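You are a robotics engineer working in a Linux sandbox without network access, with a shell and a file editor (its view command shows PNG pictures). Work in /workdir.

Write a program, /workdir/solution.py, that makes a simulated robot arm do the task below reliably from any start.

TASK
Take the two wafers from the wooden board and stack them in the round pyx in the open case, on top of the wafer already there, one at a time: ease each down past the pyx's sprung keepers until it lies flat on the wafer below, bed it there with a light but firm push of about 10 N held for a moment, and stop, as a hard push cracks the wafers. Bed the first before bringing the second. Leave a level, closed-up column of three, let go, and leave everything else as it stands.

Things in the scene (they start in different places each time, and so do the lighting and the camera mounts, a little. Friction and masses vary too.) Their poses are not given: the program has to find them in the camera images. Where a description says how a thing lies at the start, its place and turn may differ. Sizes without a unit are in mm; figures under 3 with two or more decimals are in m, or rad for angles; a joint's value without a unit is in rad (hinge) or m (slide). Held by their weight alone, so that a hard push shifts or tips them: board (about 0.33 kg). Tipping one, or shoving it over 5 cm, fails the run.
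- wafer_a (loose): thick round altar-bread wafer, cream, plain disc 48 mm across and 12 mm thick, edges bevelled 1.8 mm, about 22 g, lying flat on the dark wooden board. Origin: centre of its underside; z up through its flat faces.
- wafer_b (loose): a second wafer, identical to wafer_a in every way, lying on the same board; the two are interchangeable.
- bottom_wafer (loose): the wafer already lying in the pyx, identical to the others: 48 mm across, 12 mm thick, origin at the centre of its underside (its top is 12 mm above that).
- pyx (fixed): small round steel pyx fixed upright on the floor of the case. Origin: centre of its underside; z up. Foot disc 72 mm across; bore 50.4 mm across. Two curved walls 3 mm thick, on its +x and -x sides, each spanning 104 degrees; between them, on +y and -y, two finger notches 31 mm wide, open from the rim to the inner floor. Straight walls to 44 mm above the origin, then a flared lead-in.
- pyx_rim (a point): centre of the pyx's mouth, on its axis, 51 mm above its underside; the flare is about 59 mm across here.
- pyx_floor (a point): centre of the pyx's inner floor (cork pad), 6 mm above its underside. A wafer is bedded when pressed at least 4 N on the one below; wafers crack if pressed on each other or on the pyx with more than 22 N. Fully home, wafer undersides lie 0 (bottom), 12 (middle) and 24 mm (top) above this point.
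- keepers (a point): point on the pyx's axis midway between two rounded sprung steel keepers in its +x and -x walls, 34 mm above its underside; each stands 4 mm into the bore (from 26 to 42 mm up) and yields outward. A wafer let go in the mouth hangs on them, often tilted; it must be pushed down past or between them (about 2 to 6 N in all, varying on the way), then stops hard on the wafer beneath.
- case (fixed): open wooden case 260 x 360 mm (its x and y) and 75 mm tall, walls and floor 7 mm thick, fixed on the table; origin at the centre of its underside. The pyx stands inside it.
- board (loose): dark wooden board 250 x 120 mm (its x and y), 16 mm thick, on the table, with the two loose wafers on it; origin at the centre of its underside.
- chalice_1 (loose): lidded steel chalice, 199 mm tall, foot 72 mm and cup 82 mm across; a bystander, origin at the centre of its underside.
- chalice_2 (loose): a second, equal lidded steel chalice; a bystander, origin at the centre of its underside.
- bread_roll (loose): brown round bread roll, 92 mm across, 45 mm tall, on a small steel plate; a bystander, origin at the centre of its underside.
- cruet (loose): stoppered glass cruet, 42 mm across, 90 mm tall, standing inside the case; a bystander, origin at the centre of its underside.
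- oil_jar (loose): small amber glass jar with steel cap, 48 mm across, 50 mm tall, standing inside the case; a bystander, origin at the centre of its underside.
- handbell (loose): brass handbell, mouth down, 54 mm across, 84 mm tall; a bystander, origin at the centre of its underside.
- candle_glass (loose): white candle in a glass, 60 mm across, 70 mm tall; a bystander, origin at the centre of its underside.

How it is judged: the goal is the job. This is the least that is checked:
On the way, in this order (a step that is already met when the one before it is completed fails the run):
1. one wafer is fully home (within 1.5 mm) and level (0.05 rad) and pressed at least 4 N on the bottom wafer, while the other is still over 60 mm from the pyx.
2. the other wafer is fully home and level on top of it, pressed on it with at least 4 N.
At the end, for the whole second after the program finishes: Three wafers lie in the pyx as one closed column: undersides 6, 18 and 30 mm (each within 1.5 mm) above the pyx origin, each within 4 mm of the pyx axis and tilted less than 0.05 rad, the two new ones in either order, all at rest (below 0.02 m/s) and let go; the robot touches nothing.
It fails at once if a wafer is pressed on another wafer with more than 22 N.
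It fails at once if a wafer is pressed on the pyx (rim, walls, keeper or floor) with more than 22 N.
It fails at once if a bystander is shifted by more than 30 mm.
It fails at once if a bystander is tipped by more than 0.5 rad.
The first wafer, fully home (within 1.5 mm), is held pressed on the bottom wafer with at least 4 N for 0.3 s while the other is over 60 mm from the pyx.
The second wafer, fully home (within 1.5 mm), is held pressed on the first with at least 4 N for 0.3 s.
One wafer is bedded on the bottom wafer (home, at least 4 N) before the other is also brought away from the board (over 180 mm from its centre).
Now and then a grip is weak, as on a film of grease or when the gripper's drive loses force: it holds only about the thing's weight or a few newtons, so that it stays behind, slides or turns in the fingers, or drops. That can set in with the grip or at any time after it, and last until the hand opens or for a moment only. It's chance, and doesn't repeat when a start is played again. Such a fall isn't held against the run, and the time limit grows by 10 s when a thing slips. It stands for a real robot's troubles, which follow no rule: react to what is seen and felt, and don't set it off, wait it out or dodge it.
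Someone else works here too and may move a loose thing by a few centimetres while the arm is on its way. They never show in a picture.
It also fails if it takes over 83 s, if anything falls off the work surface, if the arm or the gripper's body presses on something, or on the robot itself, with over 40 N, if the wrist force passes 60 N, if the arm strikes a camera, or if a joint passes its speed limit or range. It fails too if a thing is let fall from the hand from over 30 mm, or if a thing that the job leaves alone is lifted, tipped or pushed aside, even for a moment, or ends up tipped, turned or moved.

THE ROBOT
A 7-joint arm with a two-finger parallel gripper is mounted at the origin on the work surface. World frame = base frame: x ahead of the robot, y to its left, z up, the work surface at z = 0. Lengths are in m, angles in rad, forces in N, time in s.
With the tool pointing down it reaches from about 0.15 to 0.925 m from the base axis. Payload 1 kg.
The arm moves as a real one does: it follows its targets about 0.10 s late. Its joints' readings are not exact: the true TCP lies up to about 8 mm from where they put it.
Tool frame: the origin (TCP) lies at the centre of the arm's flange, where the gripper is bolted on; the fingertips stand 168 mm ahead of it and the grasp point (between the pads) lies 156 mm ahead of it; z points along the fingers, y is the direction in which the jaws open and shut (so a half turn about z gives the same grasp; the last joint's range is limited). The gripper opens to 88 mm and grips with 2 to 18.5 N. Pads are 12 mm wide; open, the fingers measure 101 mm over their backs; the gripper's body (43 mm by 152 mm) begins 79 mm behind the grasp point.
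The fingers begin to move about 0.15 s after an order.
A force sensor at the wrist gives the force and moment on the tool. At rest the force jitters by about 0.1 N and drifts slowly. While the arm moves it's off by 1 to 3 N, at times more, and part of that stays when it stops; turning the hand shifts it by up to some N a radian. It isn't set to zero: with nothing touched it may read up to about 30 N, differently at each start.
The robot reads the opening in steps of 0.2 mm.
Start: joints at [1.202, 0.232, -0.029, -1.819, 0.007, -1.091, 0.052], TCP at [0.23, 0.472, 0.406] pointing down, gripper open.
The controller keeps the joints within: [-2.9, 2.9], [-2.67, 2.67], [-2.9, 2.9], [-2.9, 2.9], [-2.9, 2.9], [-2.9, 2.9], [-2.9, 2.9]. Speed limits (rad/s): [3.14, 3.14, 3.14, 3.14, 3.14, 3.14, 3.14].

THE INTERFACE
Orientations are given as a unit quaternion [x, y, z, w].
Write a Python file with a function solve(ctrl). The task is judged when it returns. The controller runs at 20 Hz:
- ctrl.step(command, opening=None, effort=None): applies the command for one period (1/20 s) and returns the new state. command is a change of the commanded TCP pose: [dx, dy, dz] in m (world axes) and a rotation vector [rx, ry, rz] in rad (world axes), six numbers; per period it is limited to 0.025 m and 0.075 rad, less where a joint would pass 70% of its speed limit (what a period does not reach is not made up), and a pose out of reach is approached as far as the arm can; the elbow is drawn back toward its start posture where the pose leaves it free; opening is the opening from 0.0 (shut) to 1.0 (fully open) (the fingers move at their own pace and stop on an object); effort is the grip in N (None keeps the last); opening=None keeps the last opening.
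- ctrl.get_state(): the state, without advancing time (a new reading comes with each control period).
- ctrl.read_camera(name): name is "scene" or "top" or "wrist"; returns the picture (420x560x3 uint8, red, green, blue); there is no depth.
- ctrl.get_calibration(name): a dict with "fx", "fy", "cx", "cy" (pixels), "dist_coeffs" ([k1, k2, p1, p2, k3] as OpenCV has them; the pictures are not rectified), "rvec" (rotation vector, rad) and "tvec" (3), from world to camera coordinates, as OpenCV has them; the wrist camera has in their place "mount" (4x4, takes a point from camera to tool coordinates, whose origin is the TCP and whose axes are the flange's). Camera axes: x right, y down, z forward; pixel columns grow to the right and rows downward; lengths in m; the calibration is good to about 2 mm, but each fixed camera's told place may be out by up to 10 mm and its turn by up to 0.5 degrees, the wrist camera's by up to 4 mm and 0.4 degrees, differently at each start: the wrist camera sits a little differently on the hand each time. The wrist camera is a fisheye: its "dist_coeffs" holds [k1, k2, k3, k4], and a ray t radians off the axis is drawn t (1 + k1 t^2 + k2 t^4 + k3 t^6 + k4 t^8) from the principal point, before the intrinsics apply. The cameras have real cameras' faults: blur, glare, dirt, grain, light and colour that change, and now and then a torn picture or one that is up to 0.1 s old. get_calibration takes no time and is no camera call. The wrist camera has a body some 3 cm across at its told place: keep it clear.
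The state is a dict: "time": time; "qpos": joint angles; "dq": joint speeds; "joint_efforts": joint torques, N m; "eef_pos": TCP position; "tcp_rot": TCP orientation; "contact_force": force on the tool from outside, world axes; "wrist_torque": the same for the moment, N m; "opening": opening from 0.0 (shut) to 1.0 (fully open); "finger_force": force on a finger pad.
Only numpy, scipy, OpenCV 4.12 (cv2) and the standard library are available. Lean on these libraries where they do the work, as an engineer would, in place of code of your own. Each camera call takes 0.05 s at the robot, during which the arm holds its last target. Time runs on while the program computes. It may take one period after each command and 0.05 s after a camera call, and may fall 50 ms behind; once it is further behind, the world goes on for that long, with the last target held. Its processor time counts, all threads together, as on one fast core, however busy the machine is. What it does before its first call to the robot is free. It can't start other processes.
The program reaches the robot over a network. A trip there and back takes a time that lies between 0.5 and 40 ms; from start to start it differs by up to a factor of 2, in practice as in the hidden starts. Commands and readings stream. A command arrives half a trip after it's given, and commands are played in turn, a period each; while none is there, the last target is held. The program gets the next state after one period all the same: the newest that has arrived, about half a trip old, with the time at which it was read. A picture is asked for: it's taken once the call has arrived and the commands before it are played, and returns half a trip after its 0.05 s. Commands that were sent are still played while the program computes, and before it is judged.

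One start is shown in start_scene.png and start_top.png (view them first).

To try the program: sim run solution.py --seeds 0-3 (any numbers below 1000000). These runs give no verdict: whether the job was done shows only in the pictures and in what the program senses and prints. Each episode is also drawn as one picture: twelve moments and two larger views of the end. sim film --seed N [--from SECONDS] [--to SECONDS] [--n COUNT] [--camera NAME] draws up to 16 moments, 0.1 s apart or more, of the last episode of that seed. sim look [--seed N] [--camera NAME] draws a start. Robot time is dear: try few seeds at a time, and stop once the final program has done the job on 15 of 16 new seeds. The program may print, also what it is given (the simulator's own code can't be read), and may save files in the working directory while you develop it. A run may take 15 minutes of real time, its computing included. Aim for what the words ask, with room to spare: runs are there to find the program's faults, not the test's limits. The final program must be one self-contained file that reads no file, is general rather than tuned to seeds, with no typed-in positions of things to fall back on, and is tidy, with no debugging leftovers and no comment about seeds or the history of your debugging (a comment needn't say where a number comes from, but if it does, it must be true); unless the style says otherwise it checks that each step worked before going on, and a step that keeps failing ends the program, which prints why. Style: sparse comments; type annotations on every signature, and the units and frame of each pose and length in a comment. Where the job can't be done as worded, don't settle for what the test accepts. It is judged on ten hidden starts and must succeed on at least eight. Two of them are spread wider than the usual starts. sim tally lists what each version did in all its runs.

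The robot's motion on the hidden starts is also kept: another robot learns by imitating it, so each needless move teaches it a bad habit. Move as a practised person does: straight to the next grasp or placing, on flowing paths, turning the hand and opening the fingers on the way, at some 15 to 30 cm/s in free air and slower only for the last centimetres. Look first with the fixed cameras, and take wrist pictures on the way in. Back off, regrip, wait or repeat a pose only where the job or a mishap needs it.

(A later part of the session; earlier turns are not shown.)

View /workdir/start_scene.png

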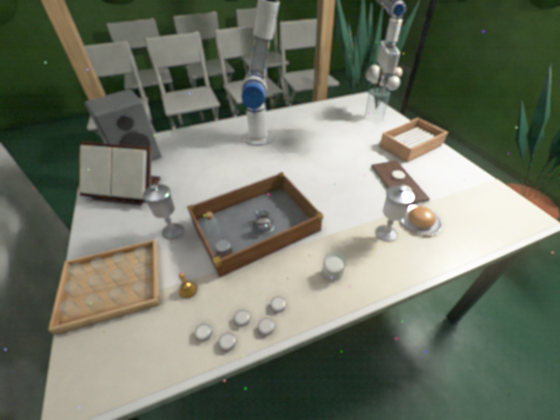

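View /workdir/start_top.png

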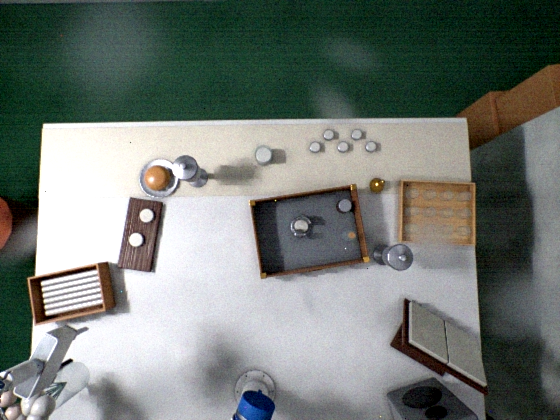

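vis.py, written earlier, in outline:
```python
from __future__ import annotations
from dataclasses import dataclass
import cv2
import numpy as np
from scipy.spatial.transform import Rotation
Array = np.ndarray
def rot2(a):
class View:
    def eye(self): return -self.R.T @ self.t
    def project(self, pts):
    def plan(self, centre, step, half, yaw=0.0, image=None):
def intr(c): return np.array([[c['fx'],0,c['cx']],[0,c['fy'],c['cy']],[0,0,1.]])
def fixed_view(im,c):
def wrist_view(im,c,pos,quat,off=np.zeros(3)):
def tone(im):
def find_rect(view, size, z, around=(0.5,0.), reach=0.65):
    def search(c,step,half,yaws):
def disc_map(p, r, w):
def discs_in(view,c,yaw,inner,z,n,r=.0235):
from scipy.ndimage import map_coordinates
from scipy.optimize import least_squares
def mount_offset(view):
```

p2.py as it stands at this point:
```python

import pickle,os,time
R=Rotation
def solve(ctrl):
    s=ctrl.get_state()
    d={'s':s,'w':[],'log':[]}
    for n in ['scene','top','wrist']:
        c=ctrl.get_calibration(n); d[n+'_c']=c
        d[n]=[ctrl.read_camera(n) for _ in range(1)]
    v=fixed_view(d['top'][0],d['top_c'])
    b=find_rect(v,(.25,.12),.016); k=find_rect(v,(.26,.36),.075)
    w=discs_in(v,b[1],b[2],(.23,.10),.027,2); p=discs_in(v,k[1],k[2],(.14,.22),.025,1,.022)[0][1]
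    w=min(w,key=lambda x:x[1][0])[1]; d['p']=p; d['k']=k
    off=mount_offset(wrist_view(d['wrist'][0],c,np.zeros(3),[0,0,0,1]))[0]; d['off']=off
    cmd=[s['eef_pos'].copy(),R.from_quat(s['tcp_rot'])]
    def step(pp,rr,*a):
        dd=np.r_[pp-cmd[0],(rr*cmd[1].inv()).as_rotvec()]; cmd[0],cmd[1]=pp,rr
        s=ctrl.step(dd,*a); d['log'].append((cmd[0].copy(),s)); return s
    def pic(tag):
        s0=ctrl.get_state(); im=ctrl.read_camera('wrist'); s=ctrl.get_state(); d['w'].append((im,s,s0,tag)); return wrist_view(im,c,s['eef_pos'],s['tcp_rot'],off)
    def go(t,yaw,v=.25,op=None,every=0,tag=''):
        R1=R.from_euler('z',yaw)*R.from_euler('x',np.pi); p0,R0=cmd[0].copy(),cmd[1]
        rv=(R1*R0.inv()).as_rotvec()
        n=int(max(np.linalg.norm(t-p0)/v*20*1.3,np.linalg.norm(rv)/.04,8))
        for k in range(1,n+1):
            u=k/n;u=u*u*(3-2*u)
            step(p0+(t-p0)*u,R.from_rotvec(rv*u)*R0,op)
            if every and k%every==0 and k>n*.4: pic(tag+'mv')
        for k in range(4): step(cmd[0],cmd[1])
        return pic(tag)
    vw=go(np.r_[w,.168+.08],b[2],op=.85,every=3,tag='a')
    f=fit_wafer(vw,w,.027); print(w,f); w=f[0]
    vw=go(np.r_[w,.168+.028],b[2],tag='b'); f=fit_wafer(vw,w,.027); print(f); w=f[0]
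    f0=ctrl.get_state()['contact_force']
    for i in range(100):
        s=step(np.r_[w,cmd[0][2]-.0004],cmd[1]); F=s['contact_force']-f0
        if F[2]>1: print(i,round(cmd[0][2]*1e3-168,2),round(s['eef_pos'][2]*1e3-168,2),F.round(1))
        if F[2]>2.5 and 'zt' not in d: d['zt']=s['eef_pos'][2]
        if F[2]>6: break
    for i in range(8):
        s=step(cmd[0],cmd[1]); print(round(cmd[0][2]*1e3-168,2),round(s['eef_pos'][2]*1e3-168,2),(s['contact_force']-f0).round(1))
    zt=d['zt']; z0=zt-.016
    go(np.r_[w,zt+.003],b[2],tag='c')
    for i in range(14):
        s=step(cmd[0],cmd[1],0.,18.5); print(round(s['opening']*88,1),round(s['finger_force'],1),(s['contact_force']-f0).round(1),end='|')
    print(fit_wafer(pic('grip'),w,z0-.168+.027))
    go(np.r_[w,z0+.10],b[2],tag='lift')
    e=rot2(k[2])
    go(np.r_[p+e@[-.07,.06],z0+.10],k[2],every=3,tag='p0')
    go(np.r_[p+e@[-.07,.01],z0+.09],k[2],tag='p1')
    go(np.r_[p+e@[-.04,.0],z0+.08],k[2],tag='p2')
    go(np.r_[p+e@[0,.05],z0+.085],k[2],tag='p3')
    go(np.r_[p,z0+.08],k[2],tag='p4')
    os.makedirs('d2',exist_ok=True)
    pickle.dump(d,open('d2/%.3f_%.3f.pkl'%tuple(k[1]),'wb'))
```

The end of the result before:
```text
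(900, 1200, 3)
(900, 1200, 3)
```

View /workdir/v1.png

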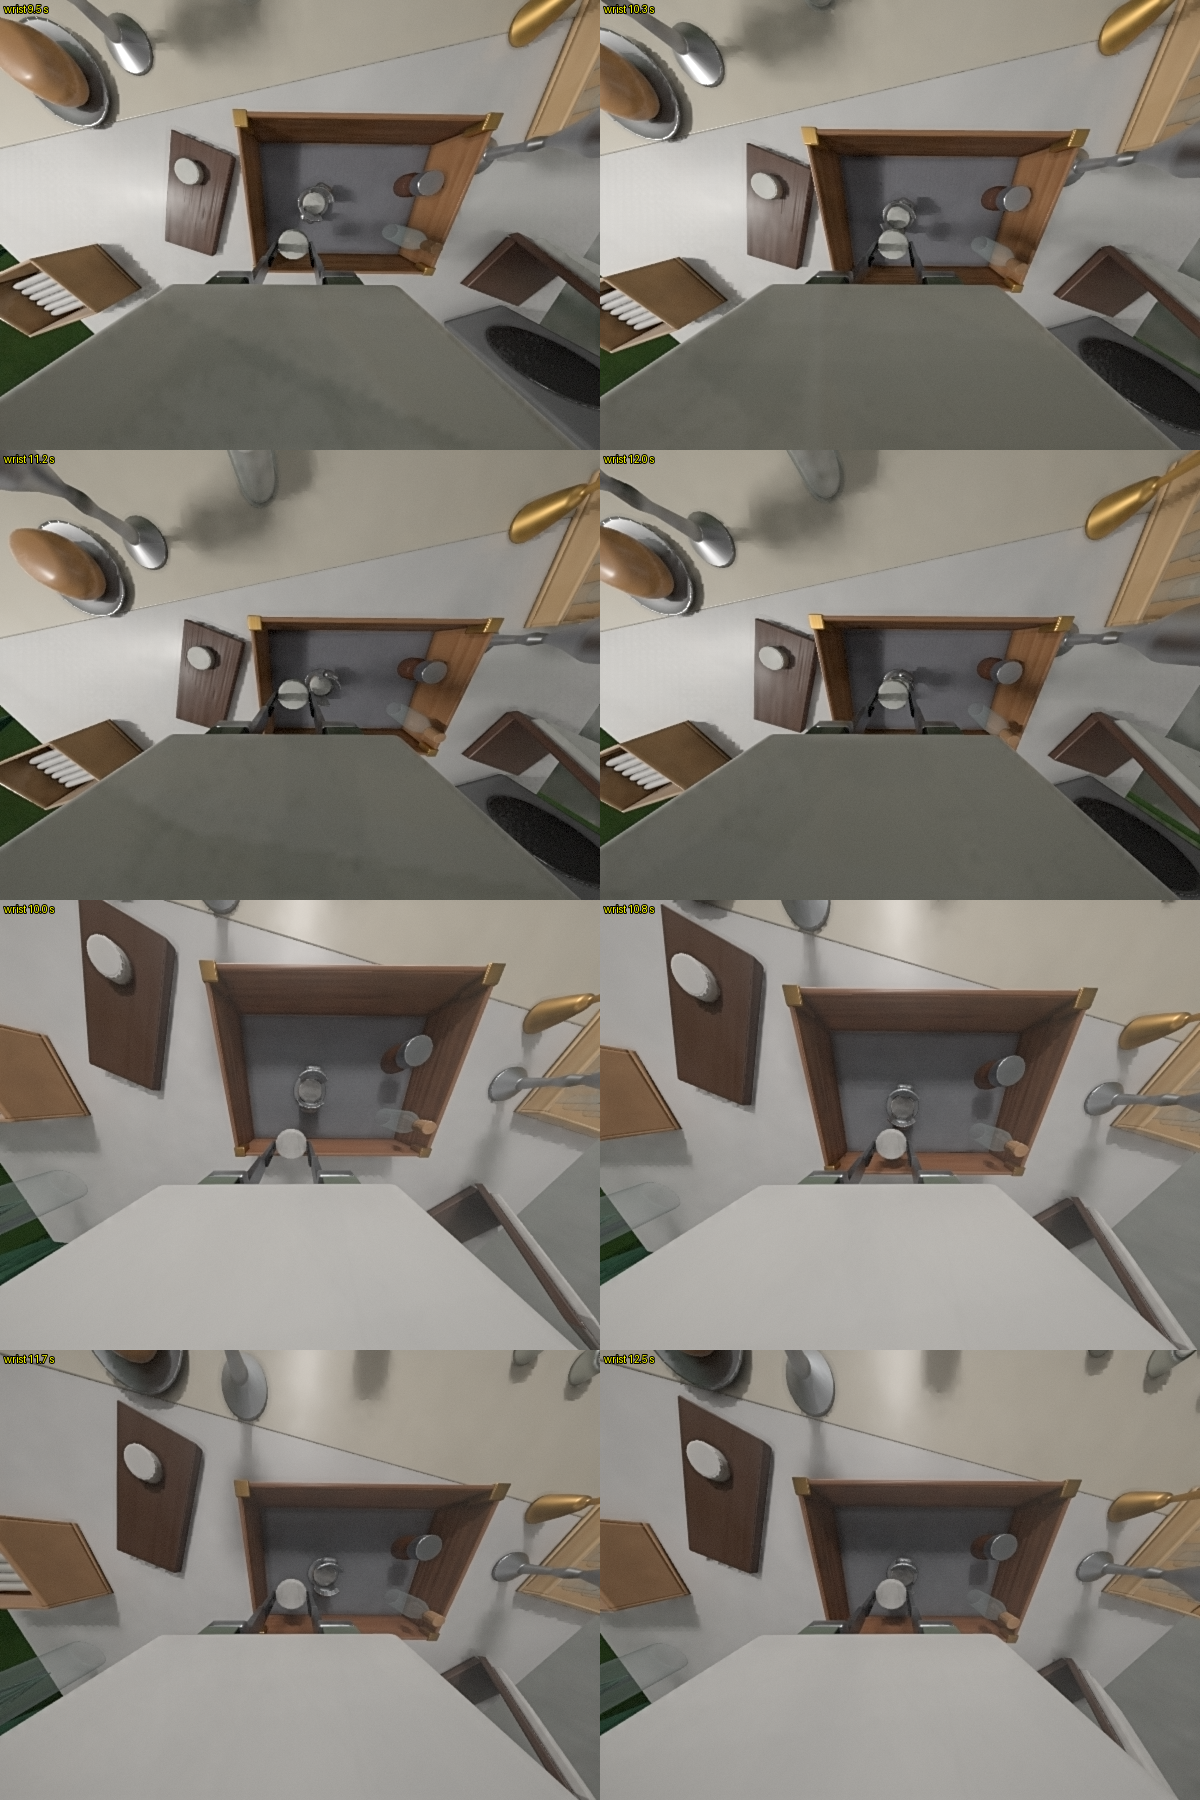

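```bash
cd /workdir; python3 - <<'E'
s=open('p2.py').read()
a=s.index("    vw=go(np.r_[w,.168+.08]")
s=s[:a]+'''    go(np.r_[p+[-.03,.1],.168+.13],0,op=0.)
    go(np.r_[p+[-.065,0],.168+.10],0)
    d['w']=[]
    for a,r,z in [(0,.065,.025),(.7,.065,.025),(1.4,.068,.025),(1.4,.11,.025),(.9,.11,.025),(.9,.0,.075),(0,.0,.075),(-.7,.065,.075),(-.7,.065,.025),(-1.4,.068,.025)]:
        go(np.r_[p-rot2(a)@[r,0],.168+z],a,v=.12,tag='g')
    pickle.dump(d,open('geo.pkl','wb'))
'''
s=s.replace("(.9,.11,.025),(.9,.0,.075)","(1.1,.11,.025),(1.1,.07,.08),(.9,.0,.08)").replace("(0,.0,.075),(-.7,.065,.075)","(0,.0,.08),(-.7,.065,.08)")
open('p3.py','w').write(s)
E
cat vis.py p3.py > probe.py; sim run probe.py --seeds 12; cat > t7.py <<'E'
from vis import *
import pickle,glob
d=pickle.load(open('geo.pkl','rb')); c=d['wrist_c']
I=[]
for im,s,s0,tag in d['w']:
    v=wrist_view(im,c,s0['eef_pos'],s0['tcp_rot'],d['off'])
    p=v.plan(np.r_[d['p'],.04],.00025,240,-np.pi/2,tone(im))[::-1]
    lo,hi=np.percentile(p,[1,95]); I.append(np.clip((p-lo)/(hi-lo)*240,0,255).astype(np.uint8))
I.append(I[-1]*0)
cv2.imwrite('v0.png',np.vstack([np.hstack(I[k:k+4]) for k in (0,4,8)]))
E
python3 t7.py
```

View /workdir/v0.png

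```text
seed 12: ran (17.02 s, 0.07 s of it while the program computed)
  peaks (forces smoothed over 0.04 s; joint_speed as a share of its limit): {'wrist_N': 0.74, 'joint_speed': 0.36}
seed 12 drawn, picture: /workdir/pics/film_6_12.png
1 run
```

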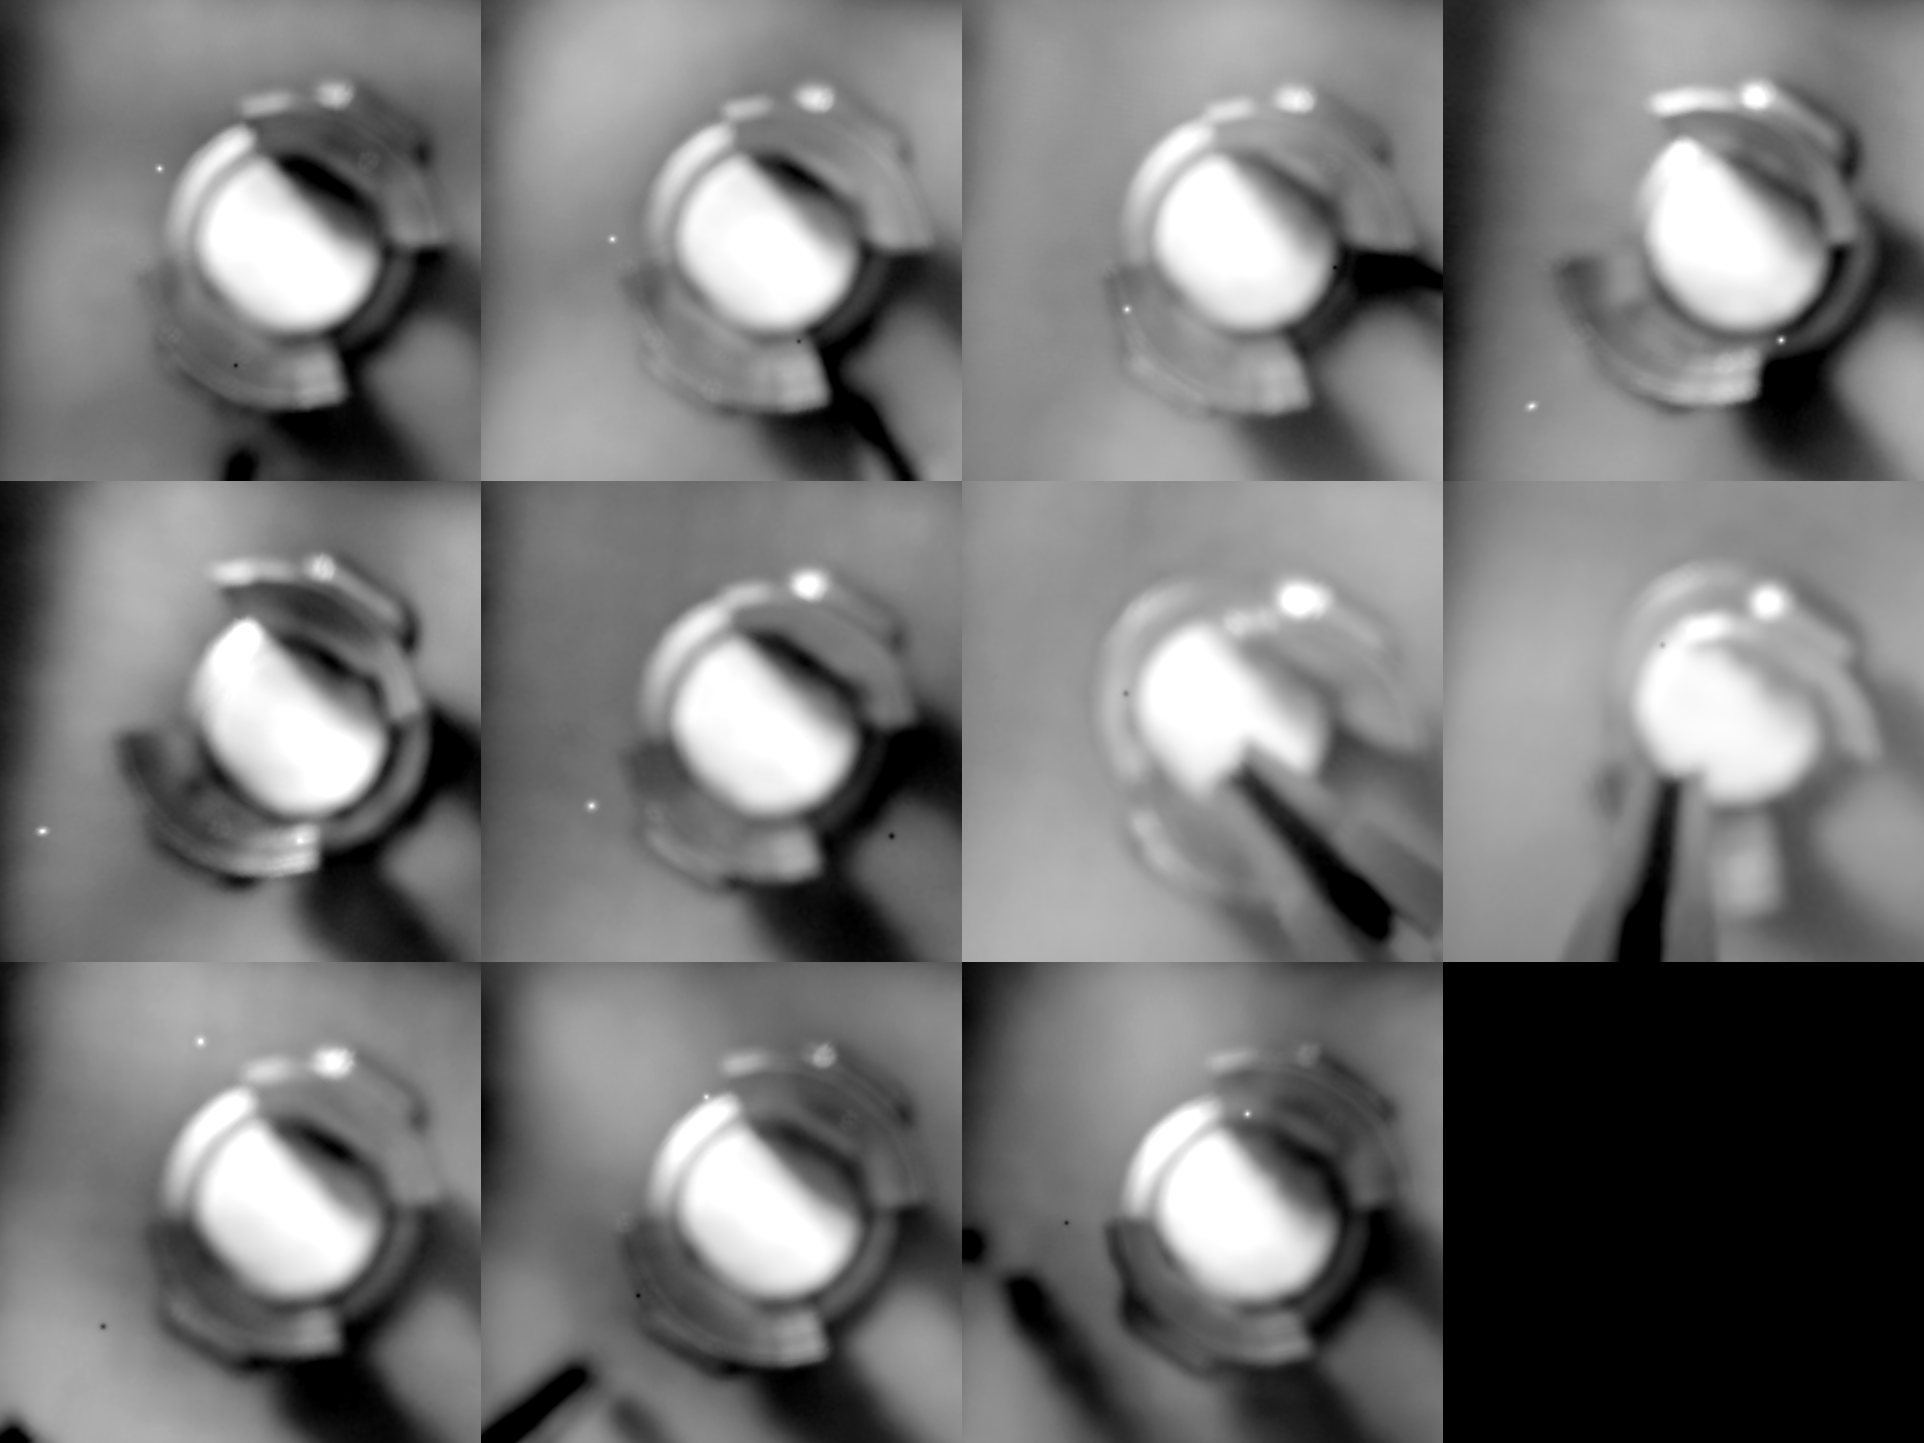

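```bash
cd /workdir; cat > pyx.py <<'E'
from vis import *
WALL=np.radians(52)
def model(P=None):
    P={**dict(rw=23.3,zw=17.5,rf=36,zf=3,ro=32.5,ri=29.5,zr=51,tx=38,tz=36,tw=10,kx=21.2,kw=8),**(P or {})}
    segs=[]
    def arc(r,z,a0,a1,n,g):
        a=np.linspace(a0,a1,n+1); segs.append((np.c_[r*np.cos(a),r*np.sin(a),0*a+z],g))
    def line(p,q,n,g): segs.append((np.linspace(p,q,n+1),g))
    arc(P['rw'],P['zw'],-np.pi/2,np.pi/2,18,0)
    arc(P['rf'],P['zf'],-np.pi/2,np.pi/2,24,1)
    arc(P['ro'],P['zr'],-WALL,WALL,14,2)
    arc(P['ri'],P['zr'],-WALL,WALL,14,3)
    for a in (WALL,-WALL):
        e=lambda r,z:[r*np.cos(a),r*np.sin(a),z]
        line(e(25.2,12),e(25.2,44),4,4); line(e(25.2,44),e(P['ri'],P['zr']),2,5); line(e(P['ri'],P['zr']),e(P['ro'],P['zr']),1,5)
        line(e(28.2,12),e(28.2,44),4,6); line(e(28.2,44),e(P['ro'],P['zr']),2,6)
    line([P['tx'],-P['tw'],P['tz']],[P['tx'],P['tw'],P['tz']],5,7)
    line([P['kx'],-P['kw'],34],[P['kx'],P['kw'],34],4,8)
    M=np.vstack([(s[1:]+s[:-1])/2 for s,g in segs]);T=np.vstack([np.diff(s,axis=0) for s,g in segs]);G=np.concatenate([[g]*(len(s)-1) for s,g in segs])
    f=[-1,-1,1]
    return np.vstack([M,M*f])*1e-3,np.vstack([T,T*f])*1e-3,np.r_[G,G]
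def visible(M,eye):
    # eye: (...,3) pyx frame
    zs=np.arange(.008,.0511,.002); 
    t=(zs[None]-M[:,2,None])/(eye[...,None,None,2]-M[:,2,None])
    X=M[:,0,None]+t*(eye[...,None,None,0]-M[:,0,None]);Y=M[:,1,None]+t*(eye[...,None,None,1]-M[:,1,None])
    r=np.hypot(X,Y)-np.interp(zs,[.044,.051],[.0267,.031])
    hit=(abs(r)<.0014)&(abs(Y)<abs(X)*np.tan(WALL-.03))
    hit|=(abs(Y)<.009)&(abs(abs(X)-.0295)<.008)&(abs(zs-.034)<.003)
    hit|=(np.hypot(X,Y)<.023)&(zs<.017)
    return ~(hit&(zs>M[:,2,None]+.003)).any(-1)
W=np.array([1,1,1,.5,1,1.5,1,1,1.])
STEP=.001;HALF=75;ZREF=.04
class Look:
    def __init__(s,view,c,mask=None,sig=1.0):
        s.v=view;s.c=c;s.eye=view.eye
        g=cv2.medianBlur(view.image,3) if 0 else view.image
        p=view.plan(np.r_[c,ZREF],STEP,HALF,0,tone(g)); p=cv2.GaussianBlur(p,(0,0),sig)
        gx=cv2.Sobel(p,-1,1,0,ksize=3)/8;gy=cv2.Sobel(p,-1,0,1,ksize=3)/8
        m=np.hypot(gx,gy); s.floor=np.median(m)
        k=1/(cv2.GaussianBlur(m,(0,0),3)+2*s.floor+.003)
        if mask is not None: k*=view.plan(np.r_[c,ZREF],STEP,HALF,0,mask)
        s.g=np.dstack([gx*k,gy*k]).astype(np.float32); s.p=p
    def pts(s,mod,o,yaw):
        M,T,G=mod; R=np.eye(3);R[:2,:2]=rot2(yaw)
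        vis=visible(M,R.T@(s.eye-o)); A=M[vis]@R.T+o;B=A+T[vis]@R.T*.1
        def pr(A): k=(s.eye[2]-ZREF)/(s.eye[2]-A[:,2]); return (s.eye[:2]+(A[:,:2]-s.eye[:2])*k[:,None]-s.c)/STEP+HALF,k
        a,k=pr(A);b,_=pr(B);d=(b-a)*10;L=np.linalg.norm(d,axis=1)+1e-9
        return a,k,np.c_[-d[:,1],d[:,0]]/L[:,None],L,G[vis]
    def terms(s,mod,o,yaw,sh):
        a,k,n,L,G=s.pts(mod,o,yaw)
        q=(a[None]+sh[:,None]*k[None,:,None]/STEP).astype(np.float32)
        g=cv2.remap(s.g,q,None,cv2.INTER_LINEAR)
        dn=g[...,0]*n[:,0]+g[...,1]*n[:,1]; dt=abs(g[...,0]*n[:,1]-g[...,1]*n[:,0])
        e=np.where(G==0,dn,abs(dn))-dt
        return e*L,G
    def score(s,mod,o,yaw,sh):
        e,G=s.terms(mod,o,yaw,sh); return e@W[G]/100
def grid(n,st): a=np.arange(-n,n+1)*st; return np.stack(np.meshgrid(a,a),-1).reshape(-1,2)
def fit(looks,mod,o,yaws,n=12,st=.002):
    sh=grid(n,st); S=np.array([sum(l.score(mod,o,y,sh) for l in looks) for y in yaws])/len(looks)
    i,j=np.unravel_index(S.argmax(),S.shape); return o+np.r_[sh[j],0],yaws[i],S.max(1)
def full(looks,mod,o):
    ys=np.arange(-np.pi/2,np.pi/2,np.pi/24)
    o,y,_=fit(looks,mod,o,ys[::2]); o,y,c=fit(looks,mod,o,ys,4,.0007); o,y,s=fit(looks,mod,o,y+np.arange(-3,4)*.03,3,.0003)
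    far=abs((ys-y+np.pi/2)%np.pi-np.pi/2)>.3
    return o,y,s.max(),c[far].max()
def draw(l,mod,o,y,sc=3):
    p=l.p[15:-15,15:-15];lo,hi=np.percentile(p,[1,92]); im=cv2.cvtColor(cv2.resize(np.clip((p-lo)/(hi-lo)*240,0,255).astype(np.uint8),None,fx=sc,fy=sc,interpolation=cv2.INTER_CUBIC),cv2.COLOR_GRAY2BGR)
    a,k,n,L,G=l.pts(mod,o,y)
    for q,g in zip(a,G): cv2.circle(im,tuple(((q-15+.5)*sc-.5).round().astype(int)),1,[(0,0,255),(0,200,0),(255,0,0),(255,200,0),(0,255,255),(0,255,255),(255,0,255),(0,128,255),(0,128,255)][g],-1)
    return im
E
cat > t8.py <<'E'
from pyx import *
import pickle,glob
d=pickle.load(open('geo.pkl','rb')); c=d['wrist_c']
L=[Look(wrist_view(im,c,s0['eef_pos'],s0['tcp_rot'],d['off']),d['p'],sig=.7) for im,s,s0,tag in d['w']]
mod=model()
for z in (.003,.007,.011,.015): print(z,full(L,mod,np.r_[d['p'],z]))
I=[]
for l in L:
    r=full([l],mod,np.r_[d['p'],.009]);print(r); I.append(draw(l,mod,r[0],r[1],4))
I.append(I[-1]*0)
cv2.imwrite('v0.png',np.vstack([np.hstack(I[k:k+4]) for k in (0,4,8)]))
E
python3 t8.py
```

View /workdir/v0.png

```text
0.003 (array([ 0.61160802, -0.15991058,  0.003     ]), np.float64(-0.5835987755982983), np.float64(1.7093907936490915), np.float64(1.4045035236485917))
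0.007 (array([ 0.61190802, -0.15961058,  0.007     ]), np.float64(-0.5835987755982983), np.float64(1.9459174979909895), np.float64(1.3124619687643013))
0.011 (array([ 0.61270802, -0.15931058,  0.011     ]), np.float64(-0.5835987755982983), np.float64(2.059682456783797), np.float64(1.280526665136475))
0.015 (array([ 0.61310802, -0.15941058,  0.015     ]), np.float64(-0.5835987755982983), np.float64(1.888740429105602), np.float64(1.2964072864758995))
(array([ 0.61160802, -0.16041058,  0.009     ]), np.float64(-0.5535987755982983), np.float64(2.239805455277711), np.float64(1.4725295115801353))
(array([ 0.61270802, -0.15961058,  0.009     ]), np.float64(-0.5835987755982983), np.float64(2.097729250477151), np.float64(1.493177647203129))
(array([ 0.61260802, -0.15861058,  0.009     ]), np.float64(-0.5835987755982983), np.float64(2.1061122449506033), np.float64(1.4034424971163206))
(array([ 0.61300802, -0.15891058,  0.009     ]), np.float64(-0.5835987755982983), np.float64(2.472707733369694), np.float64(1.585554715127468))
(array([ 0.61340802, -0.15891058,  0.009     ]), np.float64(-0.5835987755982983), np.float64(2.404924804308749), np.float64(1.5654766216360065))
(array([ 0.61230802, -0.15891058,  0.009     ]), np.float64(-0.5535987755982983), np.float64(2.3303343390818774), np.float64(1.6220170190558603))
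(array([ 0.61230802, -0.15771058,  0.009     ]), np.float64(-0.594498469497873), np.float64(2.2034063054531625), np.float64(1.5303636547362354))
(array([ 0.61430802, -0.15691058,  0.009     ]), np.float64(-1.308996938995747), np.float64(2.250237244258179), np.float64(1.811241645765208))
(array([ 0.61270802, -0.16001058,  0.009     ]), np.float64(-0.5835987755982983), np.float64(2.164158560888034), np.float64(1.5183379910285697))
(array([ 0.61220802, -0.16031058,  0.009     ]), np.float64(-0.5835987755982983), np.float64(1.9505724768013493), np.float64(1.3533698479354388))
(array([ 0.61110802, -0.15991058,  0.009     ]), np.float64(0.7253981633974496), np.float64(1.9467788495355245), np.float64(1.744577963865527))
```

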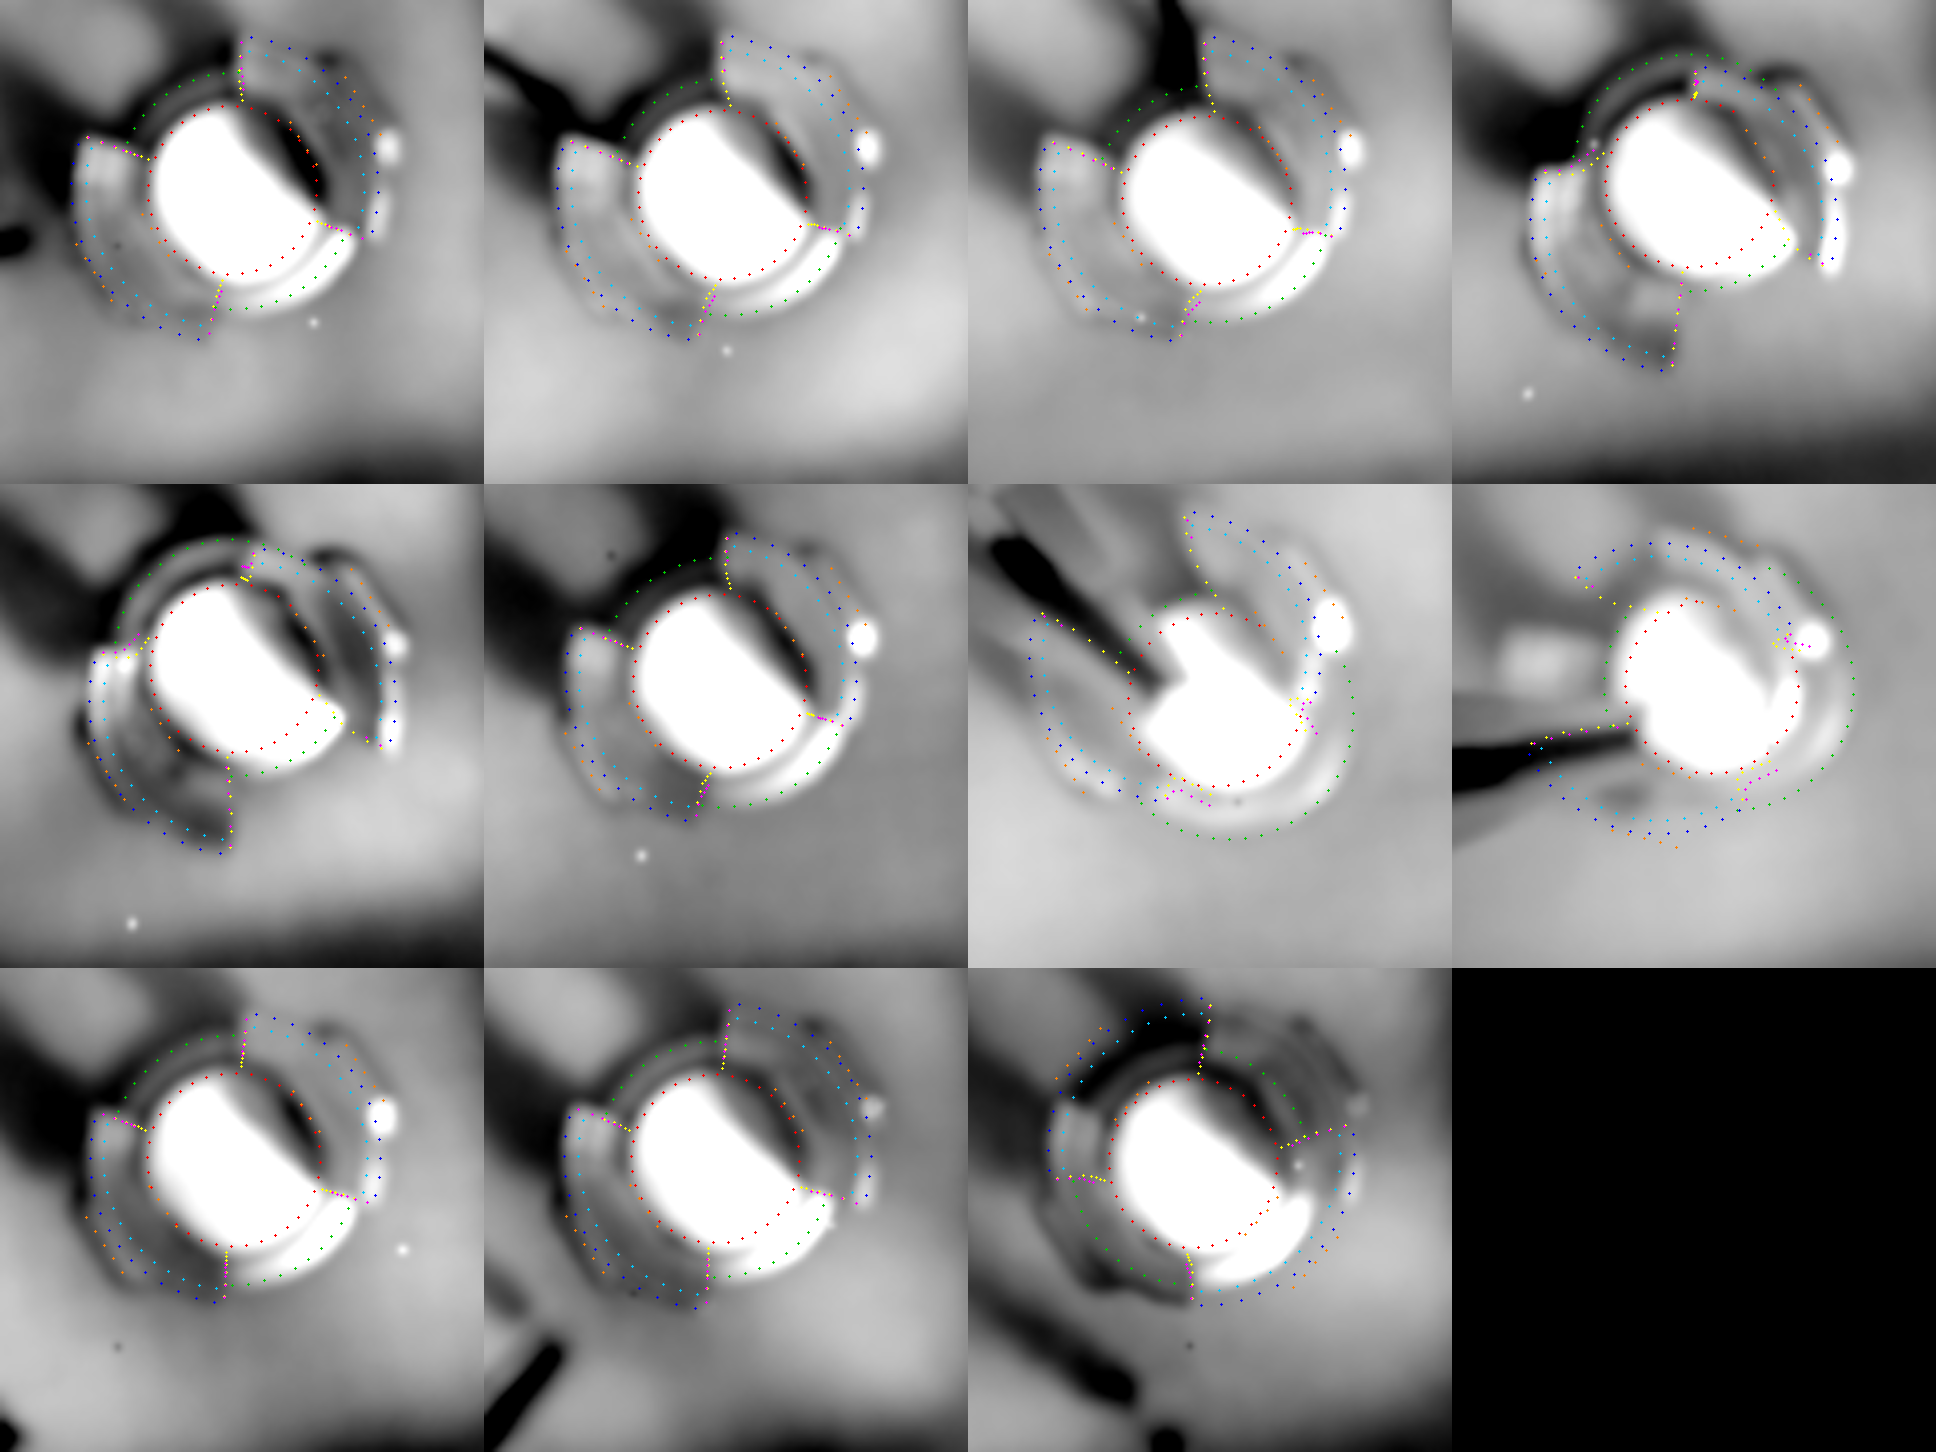

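```bash
cd /workdir; cat > t9.py <<'E'
from pyx import *
import pickle,glob
sets=[]
d=pickle.load(open('geo.pkl','rb')); c=d['wrist_c']
sets.append(([Look(wrist_view(im,c,s0['eef_pos'],s0['tcp_rot'],d['off']),d['p'],sig=.7) for i,(im,s,s0,tag) in enumerate(d['w']) if i not in(6,7)],d['p']))
for f in sorted(glob.glob('d2/*.pkl')):
    d=pickle.load(open(f,'rb'))
    sets.append(([Look(wrist_view(im,c,s0['eef_pos'],s0['tcp_rot'],d['off']),d['p'],sig=.7) for im,s,s0,tag in d['w'] if tag in('p0','p1','p2')],d['p']))
mod=model(); R=[]
for L,p in sets:
    r=full(L,mod,np.r_[p,.011]); print(r); R.append(r)
    for l in L: print('  ',full([l],mod,np.r_[p,.011]))
for k,vals,g in [('rw',np.arange(22,26,.5),0),('rf',np.arange(33,39,.7),1),('ro',np.arange(30.5,35,.5),2),('ri',np.arange(27.5,32,.5),3),('tx',np.arange(35,44,1),7),('tz',np.arange(28,46,2),7),('tw',np.arange(6,16,1),7),('kx',np.arange(18,25,.8),8)]:
    print(k,vals.round(1))
    for (L,p),r in zip(sets,R):
        o=[]
        for v in vals:
            m=model({k:v}); t=[l.terms(m,r[0],r[1],np.zeros((1,2))) for l in L]; o.append(np.mean([e[0,G==g].sum() for e,G in t]))
        print('   ',np.round(o))
E
python3 t9.py
cat > t10.py <<'E'
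from vis import *
import pickle,time
d=pickle.load(open('p1.pkl','rb'))
def ring(view,z,r,c,step,half):
    p=cv2.GaussianBlur(view.plan(np.r_[c,z],step,half,0,tone(view.image)),(0,0),.7)
    gx=cv2.Sobel(p,-1,1,0)/8;gy=cv2.Sobel(p,-1,0,1)/8; m=gx*gx+gy*gy; k=1/(m+.03**2)
    n=int(r/step)+3; y,x=np.mgrid[-n:n+1,-n:n+1]; w=np.exp(-((np.hypot(x,y)-r/step)/.9)**2); w/=w.sum(); a=2*np.arctan2(y,x)
    return cv2.filter2D((gx*gx-gy*gy)*k,-1,w*np.cos(a))+cv2.filter2D(2*gx*gy*k,-1,w*np.sin(a))
def chalices(top,scene=None):
    c=np.array([.5,0]);step=.004;half=170
    s=ring(top,.165,.041,c,step,half)+.7*ring(top,.004,.036,c,step,half)
    g=(np.arange(2*half+1)-half)*step; X,Y=np.meshgrid(g+c[0],g+c[1]); res=[]
    s[(X<.2)|(X>.92)]=-1
    for _ in range(4):
        _,m,_,(i,j)=cv2.minMaxLoc(s); res.append((X[j,i],Y[j,i],m)); s[np.hypot(X-X[j,i],Y-Y[j,i])<.07]=-1
    return np.array(res)
for s in range(60):
    v=fixed_view(cv2.imread(f'look/top_{s}.png')[:,:,::-1].copy(),d['top_c'])
    print(s,chalices(v).round(2).tolist())
E
python3 t10.py
```

```text
(array([ 0.61270802, -0.15961058,  0.011     ]), np.float64(-0.5835987755982983), np.float64(2.1436583490184153), np.float64(1.3114653195599808))
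   (array([ 0.61260802, -0.15981058,  0.011     ]), np.float64(-0.5835987755982983), np.float64(2.3143126537613803), np.float64(1.4571295386255125))
   (array([ 0.61300802, -0.15941058,  0.011     ]), np.float64(-0.5835987755982983), np.float64(2.269451575579946), np.float64(1.4405539565743672))
   (array([ 0.61270802, -0.15861058,  0.011     ]), np.float64(-0.5835987755982983), np.float64(2.2183262457497785), np.float64(1.35475512626759))
   (array([ 0.61360802, -0.15891058,  0.011     ]), np.float64(-0.5835987755982983), np.float64(2.562933353974937), np.float64(1.618251638368421))
   (array([ 0.61360802, -0.15901058,  0.011     ]), np.float64(-0.5835987755982983), np.float64(2.357446272276742), np.float64(1.4723813806045365))
   (array([ 0.61260802, -0.15891058,  0.011     ]), np.float64(-0.5535987755982983), np.float64(2.398367856906907), np.float64(1.6316155501257603))
   (array([ 0.61290802, -0.16001058,  0.011     ]), np.float64(-0.5835987755982983), np.float64(2.2424424356794335), np.float64(1.5522030643106235))
   (array([ 0.61200802, -0.16031058,  0.011     ]), np.float64(-0.5835987755982983), np.float64(2.066195727382971), np.float64(1.3503112531817132))
   (array([ 0.61160802, -0.15961058,  0.011     ]), np.float64(-0.5835987755982983), np.float64(2.0815605043399987), np.float64(1.6391777717519946))
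(array([ 0.45191891, -0.06491288,  0.011     ]), np.float64(-0.6844984694978731), np.float64(2.177197735091822), np.float64(1.994206187628152))
   (array([ 0.45221891, -0.06451288,  0.011     ]), np.float64(-0.6844984694978731), np.float64(2.2322002088810025), np.float64(1.7693468170946351))
   (array([ 0.45221891, -0.06521288,  0.011     ]), np.float64(-0.654498469497873), np.float64(2.441348090575033), np.float64(2.1311360298525956))
   (array([ 0.45261891, -0.06461288,  0.011     ]), np.float64(1.1480972450961737), np.float64(2.2908747852019515), np.float64(1.9485180085683453))
(array([ 0.44427364, -0.01660762,  0.011     ]), np.float64(0.10089969389957568), np.float64(2.1219332557415465), np.float64(1.4212181495323248))
   (array([ 0.44417364, -0.01600762,  0.011     ]), np.float64(0.07089969389957568), np.float64(2.681930378085052), np.float64(2.128690817482614))
   (array([ 0.44297364, -0.01580762,  0.011     ]), np.float64(0.13089969389957568), np.float64(1.716341192093166), np.float64(0.9736754736285798))
   (array([ 0.44487364, -0.01670762,  0.011     ]), np.float64(0.10089969389957568), np.float64(1.8864816402322018), np.float64(1.1683723530084678))
rw [22.  22.5 23.  23.5 24.  24.5 25.  25.5]
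    [49. 52. 55. 53. 53. 49. 35. 20.]
    [67. 73. 78. 77. 76. 73. 65. 50.]
    [ 29.  27.  26.  15.   3.  -6. -17. -28.]
rf [33.  33.7 34.4 35.1 35.8 36.5 37.2 37.9 38.6]
    [ 0.  5. 14. 24. 33. 40. 42. 40. 33.]
    [15. 27. 36. 45. 53. 58. 61. 57. 46.]
    [23. 32. 37. 37. 38. 35. 34. 36. 41.]
ro [30.5 31.  31.5 32.  32.5 33.  33.5 34.  34.5]
    [34. 38. 41. 42. 41. 35. 29. 24. 21.]
    [15. 20. 23. 28. 31. 32. 31. 29. 26.]
    [41. 40. 49. 66. 81. 88. 86. 74. 60.]
ri [27.5 28.  28.5 29.  29.5 30.  30.5 31.  31.5]
    [ 3.  9. 14. 19. 24. 30. 34. 38. 41.]
    [ 9. 11. 10.  9.  7.  9. 15. 20. 23.]
    [53. 54. 54. 54. 51. 47. 41. 40. 49.]
tx [35 36 37 38 39 40 41 42 43]
    [ 0. -0.  3.  6.  5.  8. 14. 19. 17.]
    [-3.  2.  6.  7. 14. 21. 25. 22. 17.]
    [12. 15. 14. 16. 22. 28. 31. 30. 24.]
tz [28 30 32 34 36 38 40 42 44]
    [ 0.  0.  0.  5.  6.  6.  8. 10. 12.]
    [ 2.  2.  5.  7.  7.  9. 11. 13. 15.]
    [-1. -0.  3. 15. 16. 17. 19. 21. 24.]
tw [ 6  7  8  9 10 11 12 13 14 15]
    [ 5.  6.  6.  6.  6.  6.  7.  9. 11. 12.]
    [ 4.  4.  5.  6.  7. 10. 12. 11.  9.  7.]
    [13. 14. 15. 16. 16. 16. 15. 14. 13. 13.]
kx [18.  18.8 19.6 20.4 21.2 22.  22.8 23.6 24.4]
    [14. 14. 17. 20. 19. 15.  8.  3.  4.]
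    [14. 15. 17. 19. 20. 20. 17. 14. 10.]
    [ 6.  2.  3.  8. 14. 16. 15. 11.  6.]
0 [[0.79, 0.19, 0.89], [0.5, -0.44, 0.85], [0.72, 0.3, 0.83], [0.64, -0.16, 0.64]]
1 [[0.58, 0.27, 0.69], [0.56, -0.44, 0.65], [0.72, 0.28, 0.62], [0.71, 0.17, 0.62]]
2 [[0.49, -0.4, 1.02], [0.77, 0.2, 0.85], [0.72, 0.3, 0.74], [0.56, -0.01, 0.71]]
3 [[0.42, -0.47, 1.04], [0.76, 0.18, 0.9], [0.58, -0.19, 0.76], [0.53, -0.12, 0.7]]
4 [[0.53, -0.44, 0.96], [0.79, 0.13, 0.87], [0.57, -0.01, 0.69], [0.71, 0.27, 0.65]]
5 [[0.51, -0.42, 0.93], [0.79, 0.13, 0.77], [0.73, 0.29, 0.67], [0.55, 0.32, 0.63]]
6 [[0.8, 0.18, 0.86], [0.47, -0.43, 0.71], [0.71, 0.3, 0.69], [0.59, -0.06, 0.63]]
7 [[0.76, 0.11, 0.95], [0.5, -0.45, 0.92], [0.73, 0.27, 0.86], [0.6, -0.16, 0.74]]
8 [[0.8, 0.18, 0.92], [0.52, -0.43, 0.87], [0.74, 0.3, 0.74], [0.56, -0.04, 0.63]]
9 [[0.38, -0.53, 0.97], [0.6, 0.18, 0.73], [0.51, 0.17, 0.61], [0.76, 0.18, 0.6]]
10 [[0.81, 0.18, 0.98], [0.75, 0.3, 0.8], [0.55, -0.42, 0.74], [0.48, 0.24, 0.65]]
11 [[0.64, -0.29, 0.59], [0.53, -0.02, 0.56], [0.49, -0.44, 0.53], [0.57, -0.08, 0.51]]
12 [[0.73, 0.29, 0.78], [0.54, -0.42, 0.66], [0.76, 0.18, 0.57], [0.55, -0.03, 0.54]]
13 [[0.53, -0.45, 0.78], [0.74, 0.18, 0.73], [0.72, 0.27, 0.7], [0.44, 0.24, 0.58]]
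14 [[0.82, 0.13, 0.8], [0.55, -0.43, 0.8], [0.55, -0.09, 0.73], [0.5, 0.18, 0.71]]
15 [[0.48, -0.45, 0.89], [0.73, 0.26, 0.81], [0.59, 0.18, 0.69], [0.74, 0.12, 0.68]]
16 [[0.5, -0.48, 0.86], [0.79, 0.13, 0.75], [0.52, 0.2, 0.69], [0.69, 0.27, 0.66]]
17 [[0.42, -0.6, 1.07], [0.74, 0.12, 0.97], [0.73, 0.28, 0.82], [0.6, 0.17, 0.76]]
18 [[0.51, -0.47, 0.83], [0.74, 0.25, 0.6], [0.8, 0.14, 0.6], [0.55, 0.04, 0.6]]
19 [[0.46, -0.41, 0.92], [0.75, 0.2, 0.77], [0.71, 0.3, 0.74], [0.55, -0.11, 0.69]]
20 [[0.76, 0.18, 0.89], [0.73, 0.31, 0.73], [0.63, -0.16, 0.72], [0.55, -0.14, 0.67]]
21 [[0.78, 0.2, 0.91], [0.35, -0.46, 0.74], [0.44, -0.14, 0.74], [0.71, 0.32, 0.72]]
22 [[0.6, -0.09, 0.91], [0.45, -0.51, 0.9], [0.78, 0.1, 0.87], [0.72, 0.28, 0.79]]
23 [[0.8, 0.14, 0.88], [0.54, -0.11, 0.7], [0.74, 0.28, 0.69], [0.5, -0.43, 0.67]]
24 [[0.74, 0.15, 0.93], [0.58, 0.14, 0.86], [0.72, 0.27, 0.77], [0.45, -0.15, 0.7]]
25 [[0.65, -0.34, 0.87], [0.8, 0.19, 0.71], [0.73, 0.28, 0.7], [0.44, -0.19, 0.69]]
26 [[0.8, 0.12, 0.88], [0.48, -0.46, 0.87], [0.73, 0.26, 0.68], [0.56, -0.02, 0.67]]
27 [[0.77, 0.15, 0.88], [0.52, -0.45, 0.8], [0.74, 0.28, 0.77], [0.58, -0.04, 0.66]]
28 [[0.46, -0.13, 0.93], [0.75, 0.17, 0.9], [0.45, -0.43, 0.83], [0.71, 0.27, 0.83]]
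29 [[0.4, -0.53, 1.03], [0.71, 0.12, 0.95], [0.51, -0.12, 0.82], [0.7, 0.28, 0.72]]
30 [[0.48, -0.45, 0.84], [0.56, -0.12, 0.82], [0.5, 0.22, 0.7], [0.72, 0.18, 0.67]]
31 [[0.74, 0.16, 0.88], [0.5, -0.42, 0.72], [0.73, 0.3, 0.67], [0.56, 0.01, 0.64]]
32 [[0.76, 0.14, 0.84], [0.55, -0.44, 0.82], [0.63, -0.1, 0.69], [0.56, 0.26, 0.62]]
33 [[0.52, -0.46, 0.94], [0.81, 0.17, 0.94], [0.74, 0.28, 0.79], [0.59, 0.14, 0.77]]
34 [[0.52, -0.4, 1.07], [0.75, 0.17, 0.9], [0.73, 0.28, 0.82], [0.61, 0.14, 0.82]]
35 [[0.45, -0.48, 1.06], [0.74, 0.16, 0.89], [0.71, 0.29, 0.72], [0.57, 0.13, 0.68]]
36 [[0.39, -0.56, 1.09], [0.79, 0.2, 0.87], [0.45, -0.17, 0.77], [0.73, 0.31, 0.72]]
37 [[0.51, -0.46, 0.91], [0.74, 0.13, 0.83], [0.54, -0.16, 0.81], [0.7, 0.28, 0.76]]
38 [[0.5, -0.44, 0.97], [0.82, 0.18, 0.78], [0.46, 0.14, 0.75], [0.75, 0.27, 0.69]]
39 [[0.74, 0.14, 0.85], [0.71, 0.28, 0.71], [0.53, -0.43, 0.63], [0.49, -0.12, 0.61]]
40 [[0.54, -0.43, 0.93], [0.74, 0.12, 0.92], [0.7, 0.28, 0.82], [0.58, -0.11, 0.82]]
41 [[0.48, -0.45, 0.93], [0.83, 0.23, 0.9], [0.73, 0.3, 0.66], [0.55, -0.08, 0.59]]
42 [[0.76, 0.13, 0.91], [0.48, -0.4, 0.87], [0.75, 0.31, 0.7], [0.44, 0.21, 0.69]]
43 [[0.73, 0.16, 0.96], [0.48, -0.47, 0.8], [0.73, 0.3, 0.73], [0.63, -0.19, 0.72]]
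44 [[0.5, -0.43, 0.86], [0.8, 0.14, 0.78], [0.7, 0.29, 0.68], [0.46, -0.06, 0.65]]
45 [[0.41, -0.55, 1.01], [0.78, 0.13, 0.74], [0.54, -0.18, 0.6], [0.86, -0.35, 0.59]]
46 [[0.75, 0.14, 0.98], [0.56, 0.12, 0.83], [0.74, 0.29, 0.8], [0.58, -0.17, 0.77]]
47 [[0.81, 0.18, 0.85], [0.59, -0.45, 0.79], [0.72, 0.29, 0.73], [0.58, 0.15, 0.62]]
48 [[0.52, -0.46, 0.88], [0.78, 0.13, 0.86], [0.74, 0.28, 0.74], [0.51, -0.08, 0.74]]
49 [[0.44, -0.54, 1.1], [0.78, 0.12, 0.96], [0.7, 0.26, 0.74], [0.43, -0.11, 0.63]]
50 [[0.5, -0.42, 1.02], [0.76, 0.2, 0.84], [0.73, 0.3, 0.77], [0.48, -0.02, 0.65]]
51 [[0.73, 0.11, 1.05], [0.4, -0.4, 0.94], [0.72, 0.29, 0.8], [0.7, -0.11, 0.66]]
52 [[0.41, -0.55, 1.05], [0.76, 0.18, 0.9], [0.71, 0.3, 0.74], [0.54, -0.16, 0.71]]
53 [[0.52, -0.4, 0.89], [0.82, 0.22, 0.79], [0.58, -0.06, 0.71], [0.73, 0.32, 0.69]]
54 [[0.56, -0.41, 0.83], [0.74, 0.16, 0.78], [0.56, 0.04, 0.6], [0.44, -0.04, 0.6]]
55 [[0.79, 0.17, 0.8], [0.56, -0.42, 0.7], [0.59, -0.12, 0.69], [0.46, 0.32, 0.67]]
56 [[0.55, -0.44, 0.77], [0.52, -0.04, 0.65], [0.61, -0.13, 0.55], [0.44, 0.16, 0.54]]
57 [[0.78, 0.1, 0.91], [0.51, -0.48, 0.82], [0.5, -0.19, 0.66], [0.73, 0.27, 0.64]]
58 [[0.47, -0.44, 0.9], [0.68, -0.01, 0.75], [0.7, 0.24, 0.67], [0.79, 0.09, 0.66]]
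59 [[0.74, 0.31, 0.84], [0.81, 0.19, 0.83], [0.48, -0.16, 0.81], [0.77, -0.03, 0.7]]
```

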